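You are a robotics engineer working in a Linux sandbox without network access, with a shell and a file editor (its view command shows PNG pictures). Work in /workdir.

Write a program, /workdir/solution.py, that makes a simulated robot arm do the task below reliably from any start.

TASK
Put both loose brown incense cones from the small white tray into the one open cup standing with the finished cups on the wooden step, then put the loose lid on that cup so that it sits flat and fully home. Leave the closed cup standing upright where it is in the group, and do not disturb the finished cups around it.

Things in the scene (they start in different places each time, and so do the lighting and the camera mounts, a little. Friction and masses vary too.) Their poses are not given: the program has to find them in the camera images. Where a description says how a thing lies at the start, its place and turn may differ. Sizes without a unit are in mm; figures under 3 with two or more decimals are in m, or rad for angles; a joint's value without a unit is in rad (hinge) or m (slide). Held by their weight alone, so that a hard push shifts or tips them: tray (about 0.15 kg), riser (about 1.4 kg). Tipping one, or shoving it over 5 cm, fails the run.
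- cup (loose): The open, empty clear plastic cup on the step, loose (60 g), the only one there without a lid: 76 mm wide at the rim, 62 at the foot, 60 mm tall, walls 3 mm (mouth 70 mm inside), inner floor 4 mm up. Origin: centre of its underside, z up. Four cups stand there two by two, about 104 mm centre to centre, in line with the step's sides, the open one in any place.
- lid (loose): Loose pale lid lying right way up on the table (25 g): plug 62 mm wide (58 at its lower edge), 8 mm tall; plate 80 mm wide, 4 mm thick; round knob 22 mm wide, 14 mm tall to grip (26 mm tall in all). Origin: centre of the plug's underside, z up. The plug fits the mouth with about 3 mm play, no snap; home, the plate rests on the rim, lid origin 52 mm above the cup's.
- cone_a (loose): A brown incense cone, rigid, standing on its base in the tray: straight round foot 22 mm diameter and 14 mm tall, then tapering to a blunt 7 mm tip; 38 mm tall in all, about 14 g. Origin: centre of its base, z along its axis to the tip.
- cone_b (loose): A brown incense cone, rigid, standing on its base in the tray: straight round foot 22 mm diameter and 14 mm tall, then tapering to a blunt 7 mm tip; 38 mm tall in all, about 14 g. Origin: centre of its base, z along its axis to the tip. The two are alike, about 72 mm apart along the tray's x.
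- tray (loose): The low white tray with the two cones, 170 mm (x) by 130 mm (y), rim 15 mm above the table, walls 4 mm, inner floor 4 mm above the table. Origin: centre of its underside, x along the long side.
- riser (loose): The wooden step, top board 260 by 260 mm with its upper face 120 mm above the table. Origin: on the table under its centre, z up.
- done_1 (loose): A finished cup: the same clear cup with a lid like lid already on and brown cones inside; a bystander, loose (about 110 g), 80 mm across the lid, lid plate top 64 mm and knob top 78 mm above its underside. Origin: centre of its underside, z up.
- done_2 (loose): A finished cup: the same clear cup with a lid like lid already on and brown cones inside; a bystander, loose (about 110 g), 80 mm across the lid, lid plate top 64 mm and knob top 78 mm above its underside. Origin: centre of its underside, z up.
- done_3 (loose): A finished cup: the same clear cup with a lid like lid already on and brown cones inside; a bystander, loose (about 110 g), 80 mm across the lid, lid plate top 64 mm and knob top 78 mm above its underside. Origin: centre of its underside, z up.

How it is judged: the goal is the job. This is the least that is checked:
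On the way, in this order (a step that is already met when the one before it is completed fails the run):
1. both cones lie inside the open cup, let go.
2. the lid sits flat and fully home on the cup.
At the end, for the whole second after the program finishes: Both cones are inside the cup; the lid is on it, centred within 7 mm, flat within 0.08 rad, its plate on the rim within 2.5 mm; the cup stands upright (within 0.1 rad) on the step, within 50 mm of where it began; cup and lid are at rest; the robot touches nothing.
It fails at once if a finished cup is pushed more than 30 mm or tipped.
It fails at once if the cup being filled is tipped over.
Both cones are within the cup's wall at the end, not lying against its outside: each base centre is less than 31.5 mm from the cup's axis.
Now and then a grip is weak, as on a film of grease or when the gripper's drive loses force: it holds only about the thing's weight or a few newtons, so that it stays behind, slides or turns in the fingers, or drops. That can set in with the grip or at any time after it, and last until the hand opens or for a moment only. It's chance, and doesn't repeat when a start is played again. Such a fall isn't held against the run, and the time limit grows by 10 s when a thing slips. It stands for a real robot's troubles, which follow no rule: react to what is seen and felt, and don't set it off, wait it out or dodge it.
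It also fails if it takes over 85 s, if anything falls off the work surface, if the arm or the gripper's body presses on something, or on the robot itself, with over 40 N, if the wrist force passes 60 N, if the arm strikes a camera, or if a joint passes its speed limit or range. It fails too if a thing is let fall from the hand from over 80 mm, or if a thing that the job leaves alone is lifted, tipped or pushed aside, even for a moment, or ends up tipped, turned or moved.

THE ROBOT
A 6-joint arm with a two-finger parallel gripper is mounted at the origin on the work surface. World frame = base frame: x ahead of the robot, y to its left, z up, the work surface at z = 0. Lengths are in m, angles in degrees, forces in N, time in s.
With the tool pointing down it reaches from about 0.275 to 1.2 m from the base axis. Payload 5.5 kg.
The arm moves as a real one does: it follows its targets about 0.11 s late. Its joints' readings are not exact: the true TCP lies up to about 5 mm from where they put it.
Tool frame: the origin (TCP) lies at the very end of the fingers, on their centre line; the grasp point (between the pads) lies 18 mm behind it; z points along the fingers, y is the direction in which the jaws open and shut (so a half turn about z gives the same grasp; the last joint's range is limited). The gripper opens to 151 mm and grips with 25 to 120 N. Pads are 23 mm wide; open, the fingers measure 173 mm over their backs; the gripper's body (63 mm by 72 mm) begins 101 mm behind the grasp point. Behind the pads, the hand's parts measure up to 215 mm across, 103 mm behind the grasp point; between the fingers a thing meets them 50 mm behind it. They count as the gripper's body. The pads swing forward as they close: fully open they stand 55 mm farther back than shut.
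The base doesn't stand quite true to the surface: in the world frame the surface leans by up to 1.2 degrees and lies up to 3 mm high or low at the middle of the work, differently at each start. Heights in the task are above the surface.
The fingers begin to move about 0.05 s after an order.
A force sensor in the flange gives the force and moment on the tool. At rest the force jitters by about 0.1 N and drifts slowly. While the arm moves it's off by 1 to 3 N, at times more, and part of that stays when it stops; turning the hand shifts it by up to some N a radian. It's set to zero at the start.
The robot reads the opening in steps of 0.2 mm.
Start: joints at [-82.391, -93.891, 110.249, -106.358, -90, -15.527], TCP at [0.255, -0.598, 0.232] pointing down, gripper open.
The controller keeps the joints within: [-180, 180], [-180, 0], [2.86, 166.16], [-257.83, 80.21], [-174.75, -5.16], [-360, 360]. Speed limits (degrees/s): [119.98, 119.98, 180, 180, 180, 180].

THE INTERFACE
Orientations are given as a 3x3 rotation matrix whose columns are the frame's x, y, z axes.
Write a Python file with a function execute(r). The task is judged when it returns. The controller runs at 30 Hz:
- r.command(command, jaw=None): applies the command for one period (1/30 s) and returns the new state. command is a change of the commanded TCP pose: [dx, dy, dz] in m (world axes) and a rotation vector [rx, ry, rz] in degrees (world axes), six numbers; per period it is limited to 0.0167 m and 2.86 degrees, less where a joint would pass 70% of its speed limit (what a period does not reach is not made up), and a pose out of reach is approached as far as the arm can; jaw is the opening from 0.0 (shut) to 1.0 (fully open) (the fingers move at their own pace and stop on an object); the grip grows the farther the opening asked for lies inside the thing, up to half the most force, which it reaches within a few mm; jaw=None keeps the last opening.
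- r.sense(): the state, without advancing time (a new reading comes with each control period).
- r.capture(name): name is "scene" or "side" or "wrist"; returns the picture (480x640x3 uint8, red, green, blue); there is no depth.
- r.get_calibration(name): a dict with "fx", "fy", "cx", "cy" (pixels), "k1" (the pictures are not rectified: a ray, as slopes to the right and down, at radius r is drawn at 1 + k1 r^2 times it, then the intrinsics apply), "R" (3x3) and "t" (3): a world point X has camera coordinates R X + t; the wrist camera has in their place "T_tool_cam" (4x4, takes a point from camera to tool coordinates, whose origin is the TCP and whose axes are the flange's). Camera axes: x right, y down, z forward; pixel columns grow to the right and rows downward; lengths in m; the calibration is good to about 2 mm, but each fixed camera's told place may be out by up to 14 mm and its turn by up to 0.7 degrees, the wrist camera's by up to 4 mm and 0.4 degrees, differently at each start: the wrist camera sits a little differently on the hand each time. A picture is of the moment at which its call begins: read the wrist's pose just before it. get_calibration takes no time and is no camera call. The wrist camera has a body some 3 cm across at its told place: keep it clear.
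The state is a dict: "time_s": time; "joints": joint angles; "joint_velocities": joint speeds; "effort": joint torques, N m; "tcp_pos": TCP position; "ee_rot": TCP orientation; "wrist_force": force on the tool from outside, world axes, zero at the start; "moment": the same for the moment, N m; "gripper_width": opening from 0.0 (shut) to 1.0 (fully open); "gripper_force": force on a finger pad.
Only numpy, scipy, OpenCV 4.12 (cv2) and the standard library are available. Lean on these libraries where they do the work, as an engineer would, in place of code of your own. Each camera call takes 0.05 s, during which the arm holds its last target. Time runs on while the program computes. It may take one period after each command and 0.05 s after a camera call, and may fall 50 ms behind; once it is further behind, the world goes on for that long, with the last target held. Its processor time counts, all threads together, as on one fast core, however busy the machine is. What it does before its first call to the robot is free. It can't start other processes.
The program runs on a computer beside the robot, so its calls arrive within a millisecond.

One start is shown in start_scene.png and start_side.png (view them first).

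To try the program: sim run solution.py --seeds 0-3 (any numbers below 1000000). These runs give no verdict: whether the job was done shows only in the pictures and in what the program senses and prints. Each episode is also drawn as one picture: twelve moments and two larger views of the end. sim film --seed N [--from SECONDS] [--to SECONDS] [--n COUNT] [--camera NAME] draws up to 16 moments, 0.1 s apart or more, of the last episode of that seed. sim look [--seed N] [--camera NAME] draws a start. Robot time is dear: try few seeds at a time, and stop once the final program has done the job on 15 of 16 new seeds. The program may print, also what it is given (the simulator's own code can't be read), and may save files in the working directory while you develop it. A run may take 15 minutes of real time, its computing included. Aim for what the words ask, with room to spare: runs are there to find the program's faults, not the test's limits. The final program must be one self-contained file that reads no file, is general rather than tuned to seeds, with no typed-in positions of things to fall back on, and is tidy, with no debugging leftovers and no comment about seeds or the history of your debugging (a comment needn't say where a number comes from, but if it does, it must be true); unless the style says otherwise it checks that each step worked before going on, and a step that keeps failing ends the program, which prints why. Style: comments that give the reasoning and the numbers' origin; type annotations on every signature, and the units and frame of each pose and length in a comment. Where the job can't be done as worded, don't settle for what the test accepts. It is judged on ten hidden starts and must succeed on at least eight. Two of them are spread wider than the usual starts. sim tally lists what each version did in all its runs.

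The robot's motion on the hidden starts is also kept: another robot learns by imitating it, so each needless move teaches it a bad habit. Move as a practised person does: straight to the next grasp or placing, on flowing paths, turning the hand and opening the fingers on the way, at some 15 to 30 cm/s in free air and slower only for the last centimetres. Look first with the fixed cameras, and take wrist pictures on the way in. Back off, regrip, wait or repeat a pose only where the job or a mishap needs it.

View /workdir/start_scene.png

View /workdir/start_side.png

```bash
cd /workdir; ls -la; sim --help; sim run --help; sim look --help; sim film --help; nproc; python3 -V
```

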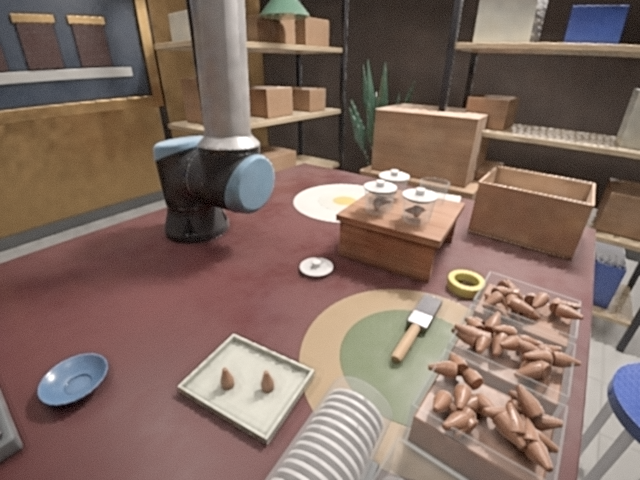

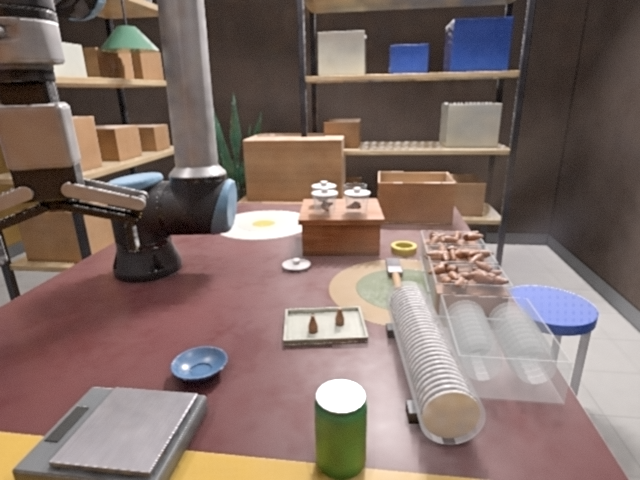

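```text
total 872
drwxr-xr-x  3 agent agent   4096 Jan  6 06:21 .
drwxr-xr-x 23 root  root    4096 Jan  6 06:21 ..
drwxr-xr-x  2 agent agent   4096 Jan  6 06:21 pics
-rw-r--r--  1 agent agent 466444 Jan  1  1970 start_scene.png
-rw-r--r--  1 agent agent 413114 Jan  1  1970 start_side.png
usage: sim [-h] {run,look,film,tally} ...

positional arguments:
  {run,look,film,tally}

options:
  -h, --help            show this help message and exit
usage: sim run [-h] [--seeds SEEDS] [--film] program

positional arguments:
  program

options:
  -h, --help     show this help message and exit
  --seeds SEEDS
  --film
usage: sim look [-h] [--seed SEED] [--camera CAMERA]

options:
  -h, --help       show this help message and exit
  --seed SEED
  --camera CAMERA
usage: sim film [-h] [--seed SEED] [--from START] [--to STOP] [--n N]
                [--camera CAMERA]

options:
  -h, --help       show this help message and exit
  --seed SEED
  --from START
  --to STOP
  --n N
  --camera CAMERA
4
Python 3.13.15
```

```bash
cd /workdir; for s in 0 1 2 3 4 5; do sim look --seed $s; done; sim look --seed 0 --camera wrist; ls pics; sim tally
```

```text
picture: /workdir/pics/look_1.png
picture: /workdir/pics/look_2.png
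picture: /workdir/pics/look_3.png
picture: /workdir/pics/look_4.png
picture: /workdir/pics/look_5.png
picture: /workdir/pics/look_6.png
picture: /workdir/pics/look_7.png
look_1.png
look_2.png
look_3.png
look_4.png
look_5.png
look_6.png
look_7.png
no runs yet
```

```bash
cd /workdir; python3 -c "
import cv2,numpy as np
im=[cv2.imread(f'pics/look_{i}.png') for i in range(1,8)]
print([i.shape for i in im])
cv2.imwrite('m.png',np.vstack([np.hstack(im[0:3]),np.hstack(im[3:6])]))"
```

View /workdir/m.png

View /workdir/pics/look_7.png

```text
[(480, 640, 3), (480, 640, 3), (480, 640, 3), (480, 640, 3), (480, 640, 3), (480, 640, 3), (480, 640, 3)]
```

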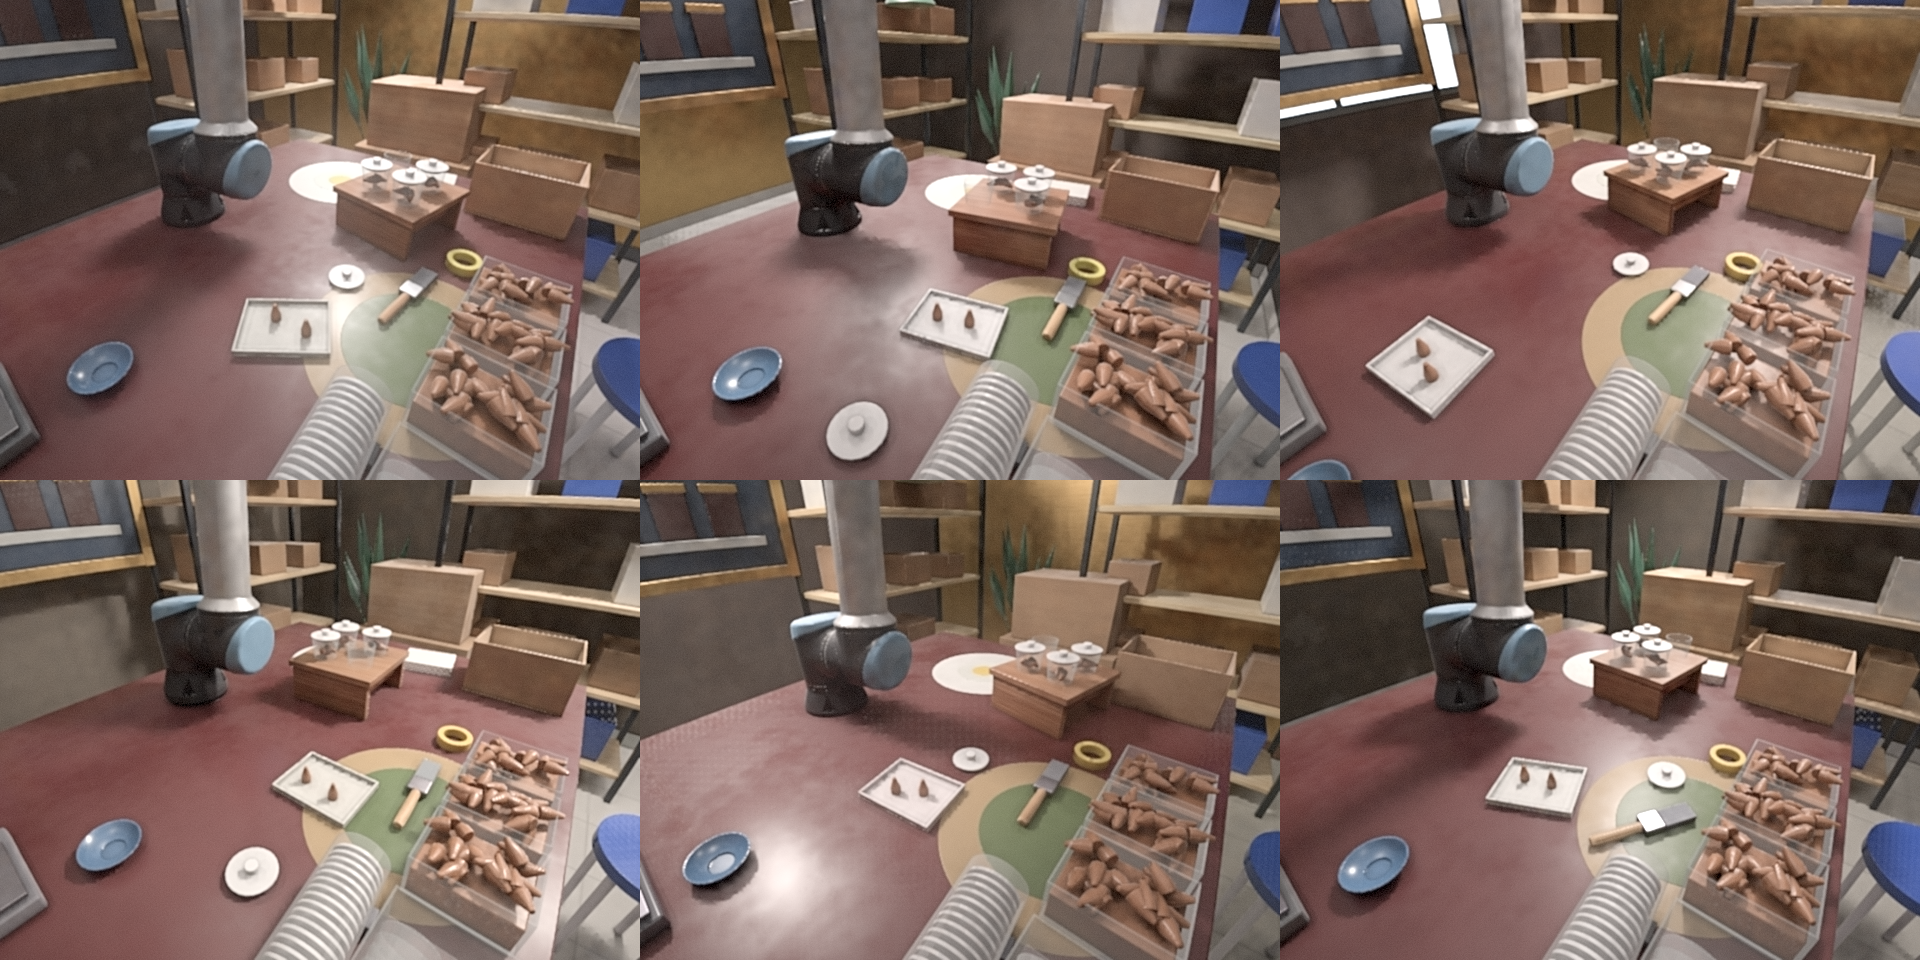

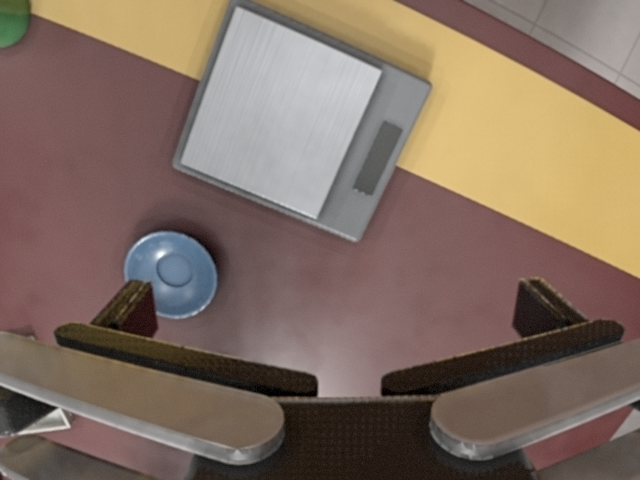

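```bash
cd /workdir; mkdir -p data; cat > probe0.py <<'E'
import numpy as np, pickle, time
def execute(r):
    s=r.sense()
    d={'state':s}
    for n in ('scene','side','wrist'):
        d[n]=r.capture(n); d['cal_'+n]=r.get_calibration(n)
    pickle.dump(d,open(f'/workdir/data/start_{time.time_ns()}.pkl','wb'))
    np.set_printoptions(precision=4,suppress=True)
    print(s)
    for n in ('scene','side','wrist'): print(n,d['cal_'+n])
E
time sim run probe0.py --seeds 0-1; ls data
```

```text
seed 0: ran (1.45 s)
  peaks (forces smoothed over 0.04 s; joint_speed as a share of its limit): {'wrist_N': 0.04, 'joint_speed': 0.0}
  printed:
    {'time_s': 0.0, 'joints': array([ -82.3915,  -93.8907,  110.2489, -106.3581,  -90.0001,  -15.5277]), 'joint_velocities': array([ 0.0897, -0.0601, -0.1771, -0.0905, -0.1557,  0.0053]), 'effort': array([ -0.397 , -39.4512, -47.3399,  -4.5623,   0.0074,   0.0062]), 'tcp_pos': array([ 0.2554, -0.5977,  0.232 ]), 'ee_rot': array([[ 0.3929, -0.9196, -0.    ],
           [-0.9196, -0.3929,  0.    ],
           [-0.    ,  0.    , -1.    ]]), 'wrist_force': array([0., 0., 0.]), 'moment': array([-0.0001, -0.0009,  0.0005]), 'gripper_force': 0.0, 'gripper_width': 0.9994827586206897}
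    scene {'fx': 326.00231747564214, 'fy': 326.00231747564214, 'cx': 320.2107454451421, 'cy': 242.39198235821706, 'k1': -0.05316896477506719, 'R': array([[ 0.803 ,  0.5959,  0.0077],
           [ 0.3262, -0.4287, -0.8425],
           [-0.4987,  0.6791, -0.5386]]), 't': array([-0.3879, -0.0754,  1.0079])}
    side {'fx': 425.91513371299567, 'fy': 425.91513371299567, 'cx': 317.9736411865237, 'cy': 243.68844618608293, 'k1': -0.0038724086984833223, 'R': array([[ 0.9881,  0.1534,  0.0061],
           [ 0.0495, -0.2807, -0.9585],
           [-0.1453,  0.9475, -0.285 ]]), 't': array([-0.4903,  0.0671,  1.2536])}
    wrist {'fx': 452.1535951552521, 'fy': 452.1535951552521, 'cx': 316.20855269179503, 'cy': 232.0722042816667, 'k1': -0.10639726370629568, 'T_tool_cam': array([[-0.0003, -0.9487, -0.3163,  0.0853],
           [ 1.    , -0.0003, -0.    , -0.0074],
           [-0.0001, -0.3163,  0.9487, -0.2228],
           [ 0.    ,  0.    ,  0.    ,  1.    ]])}
seed 1: ran (1.45 s)
  peaks (forces smoothed over 0.04 s; joint_speed as a share of its limit): {'wrist_N': 0.05, 'joint_speed': 0.0}
  printed:
    {'time_s': 0.0, 'joints': array([ -82.3913,  -93.8905,  110.2486, -106.3583,  -90.0001,  -15.527 ]), 'joint_velocities': array([-0.0221,  0.0593, -0.1484, -0.0363,  0.2304,  0.1306]), 'effort': array([  0.6628, -40.2941, -47.1716,  -4.5282,   0.0802,   0.0145]), 'tcp_pos': array([ 0.2554, -0.5977,  0.232 ]), 'ee_rot': array([[ 0.3929, -0.9196, -0.    ],
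           [-0.9196, -0.3929, -0.    ],
           [ 0.    ,  0.    , -1.    ]]), 'wrist_force': array([0., 0., 0.]), 'moment': array([0.0099, 0.0066, 0.0037]), 'gripper_force': 0.0, 'gripper_width': 0.9994827586206897}
    scene {'fx': 326.00231747564214, 'fy': 326.00231747564214, 'cx': 320.2107454451421, 'cy': 242.39198235821706, 'k1': -0.05316896477506719, 'R': array([[ 0.8129,  0.5824, -0.0035],
           [ 0.2832, -0.4005, -0.8714],
           [-0.5089,  0.7074, -0.4905]]), 't': array([-0.4006, -0.0632,  0.9991])}
    side {'fx': 425.91513371299567, 'fy': 425.91513371299567, 'cx': 317.9736411865237, 'cy': 243.68844618608293, 'k1': -0.0038724086984833223, 'R': array([[ 0.9891,  0.1401, -0.0465],
           [ 0.0003, -0.3167, -0.9485],
           [-0.1476,  0.9381, -0.3133]]), 't': array([-0.4917,  0.0838,  1.2476])}
    wrist {'fx': 452.1535951552521, 'fy': 452.1535951552521, 'cx': 316.20855269179503, 'cy': 232.0722042816667, 'k1': -0.10639726370629568, 'T_tool_cam': array([[-0.0003, -0.9487, -0.3163,  0.0853],
           [ 1.    , -0.0003, -0.    , -0.0074],
           [-0.0001, -0.3163,  0.9487, -0.2228],
           [ 0.    ,  0.    ,  0.    ,  1.    ]])}
2 run
start_1799216599309341231.pkl
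start_1799216599400621995.pkl

real	0m9.172s
user	0m0.062s
sys	0m0.028s
```

```bash
cd /workdir; sed -i '/print/d' probe0.py; sim run probe0.py --seeds 2-15 | grep -c ran; i=0; for f in $(ls data/start_1*.pkl); do mv $f data/s$i.pkl; i=$((i+1)); done
cat > ut.py <<'E'
import numpy as np, cv2, pickle
np.set_printoptions(precision=4,suppress=True,linewidth=160)
def proj(c,X):
    P=X@c['R'].T+c['t']; xy=P[...,:2]/P[...,2:]
    xy=xy*(1+c['k1']*(xy**2).sum(-1,keepdims=True))
    return xy*[c['fx'],c['fy']]+[c['cx'],c['cy']]
def top(img,c,z,x0=0.0,x1=1.1,y0=-0.75,y1=0.75,res=0.003):
    X,Y=np.meshgrid(np.arange(x0,x1,res),np.arange(y1,y0,-res))
    uv=proj(c,np.stack([X,Y,0*X+z],-1)).astype('f4')
    return cv2.remap(img,uv,None,cv2.INTER_LINEAR)
def save(n,im): cv2.imwrite(n,im[...,::-1] if im.ndim==3 else im)
def grid(L,n):
    L=list(L)
    while len(L)%n: L.append(0*L[0])
    return np.vstack([np.hstack(L[i:i+n]) for i in range(0,len(L),n)])
E
python3 -c "
from ut import *
L=[]
for i in range(16):
    d=pickle.load(open(f'data/s{i}.pkl','rb'))
    t=top(d['scene'],d['cal_scene'],0.005)
    for x in np.arange(0,1.1,.1):
      for y in np.arange(-.7,.75,.1): cv2.circle(t,(int(x/.003),int((.75-y)/.003)),1,(0,255,255),-1)
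    L.append(t)
    if i<2:
      for n in('scene','side'): print(-d['cal_'+n]['R'].T@d['cal_'+n]['t'])
save('m.png',grid(L,6))
save('m2.png',grid([pickle.load(open(f'data/s{i}.pkl','rb'))['side'][120:440,160:560] for i in range(16)],4))
"
```

View /workdir/m.png

View /workdir/m2.png

```text
14
[ 0.8387 -0.4856  0.4823]
[ 0.6633 -1.0937  0.4246]
[ 0.852  -0.4988  0.4336]
[ 0.6704 -1.075   0.4475]
```

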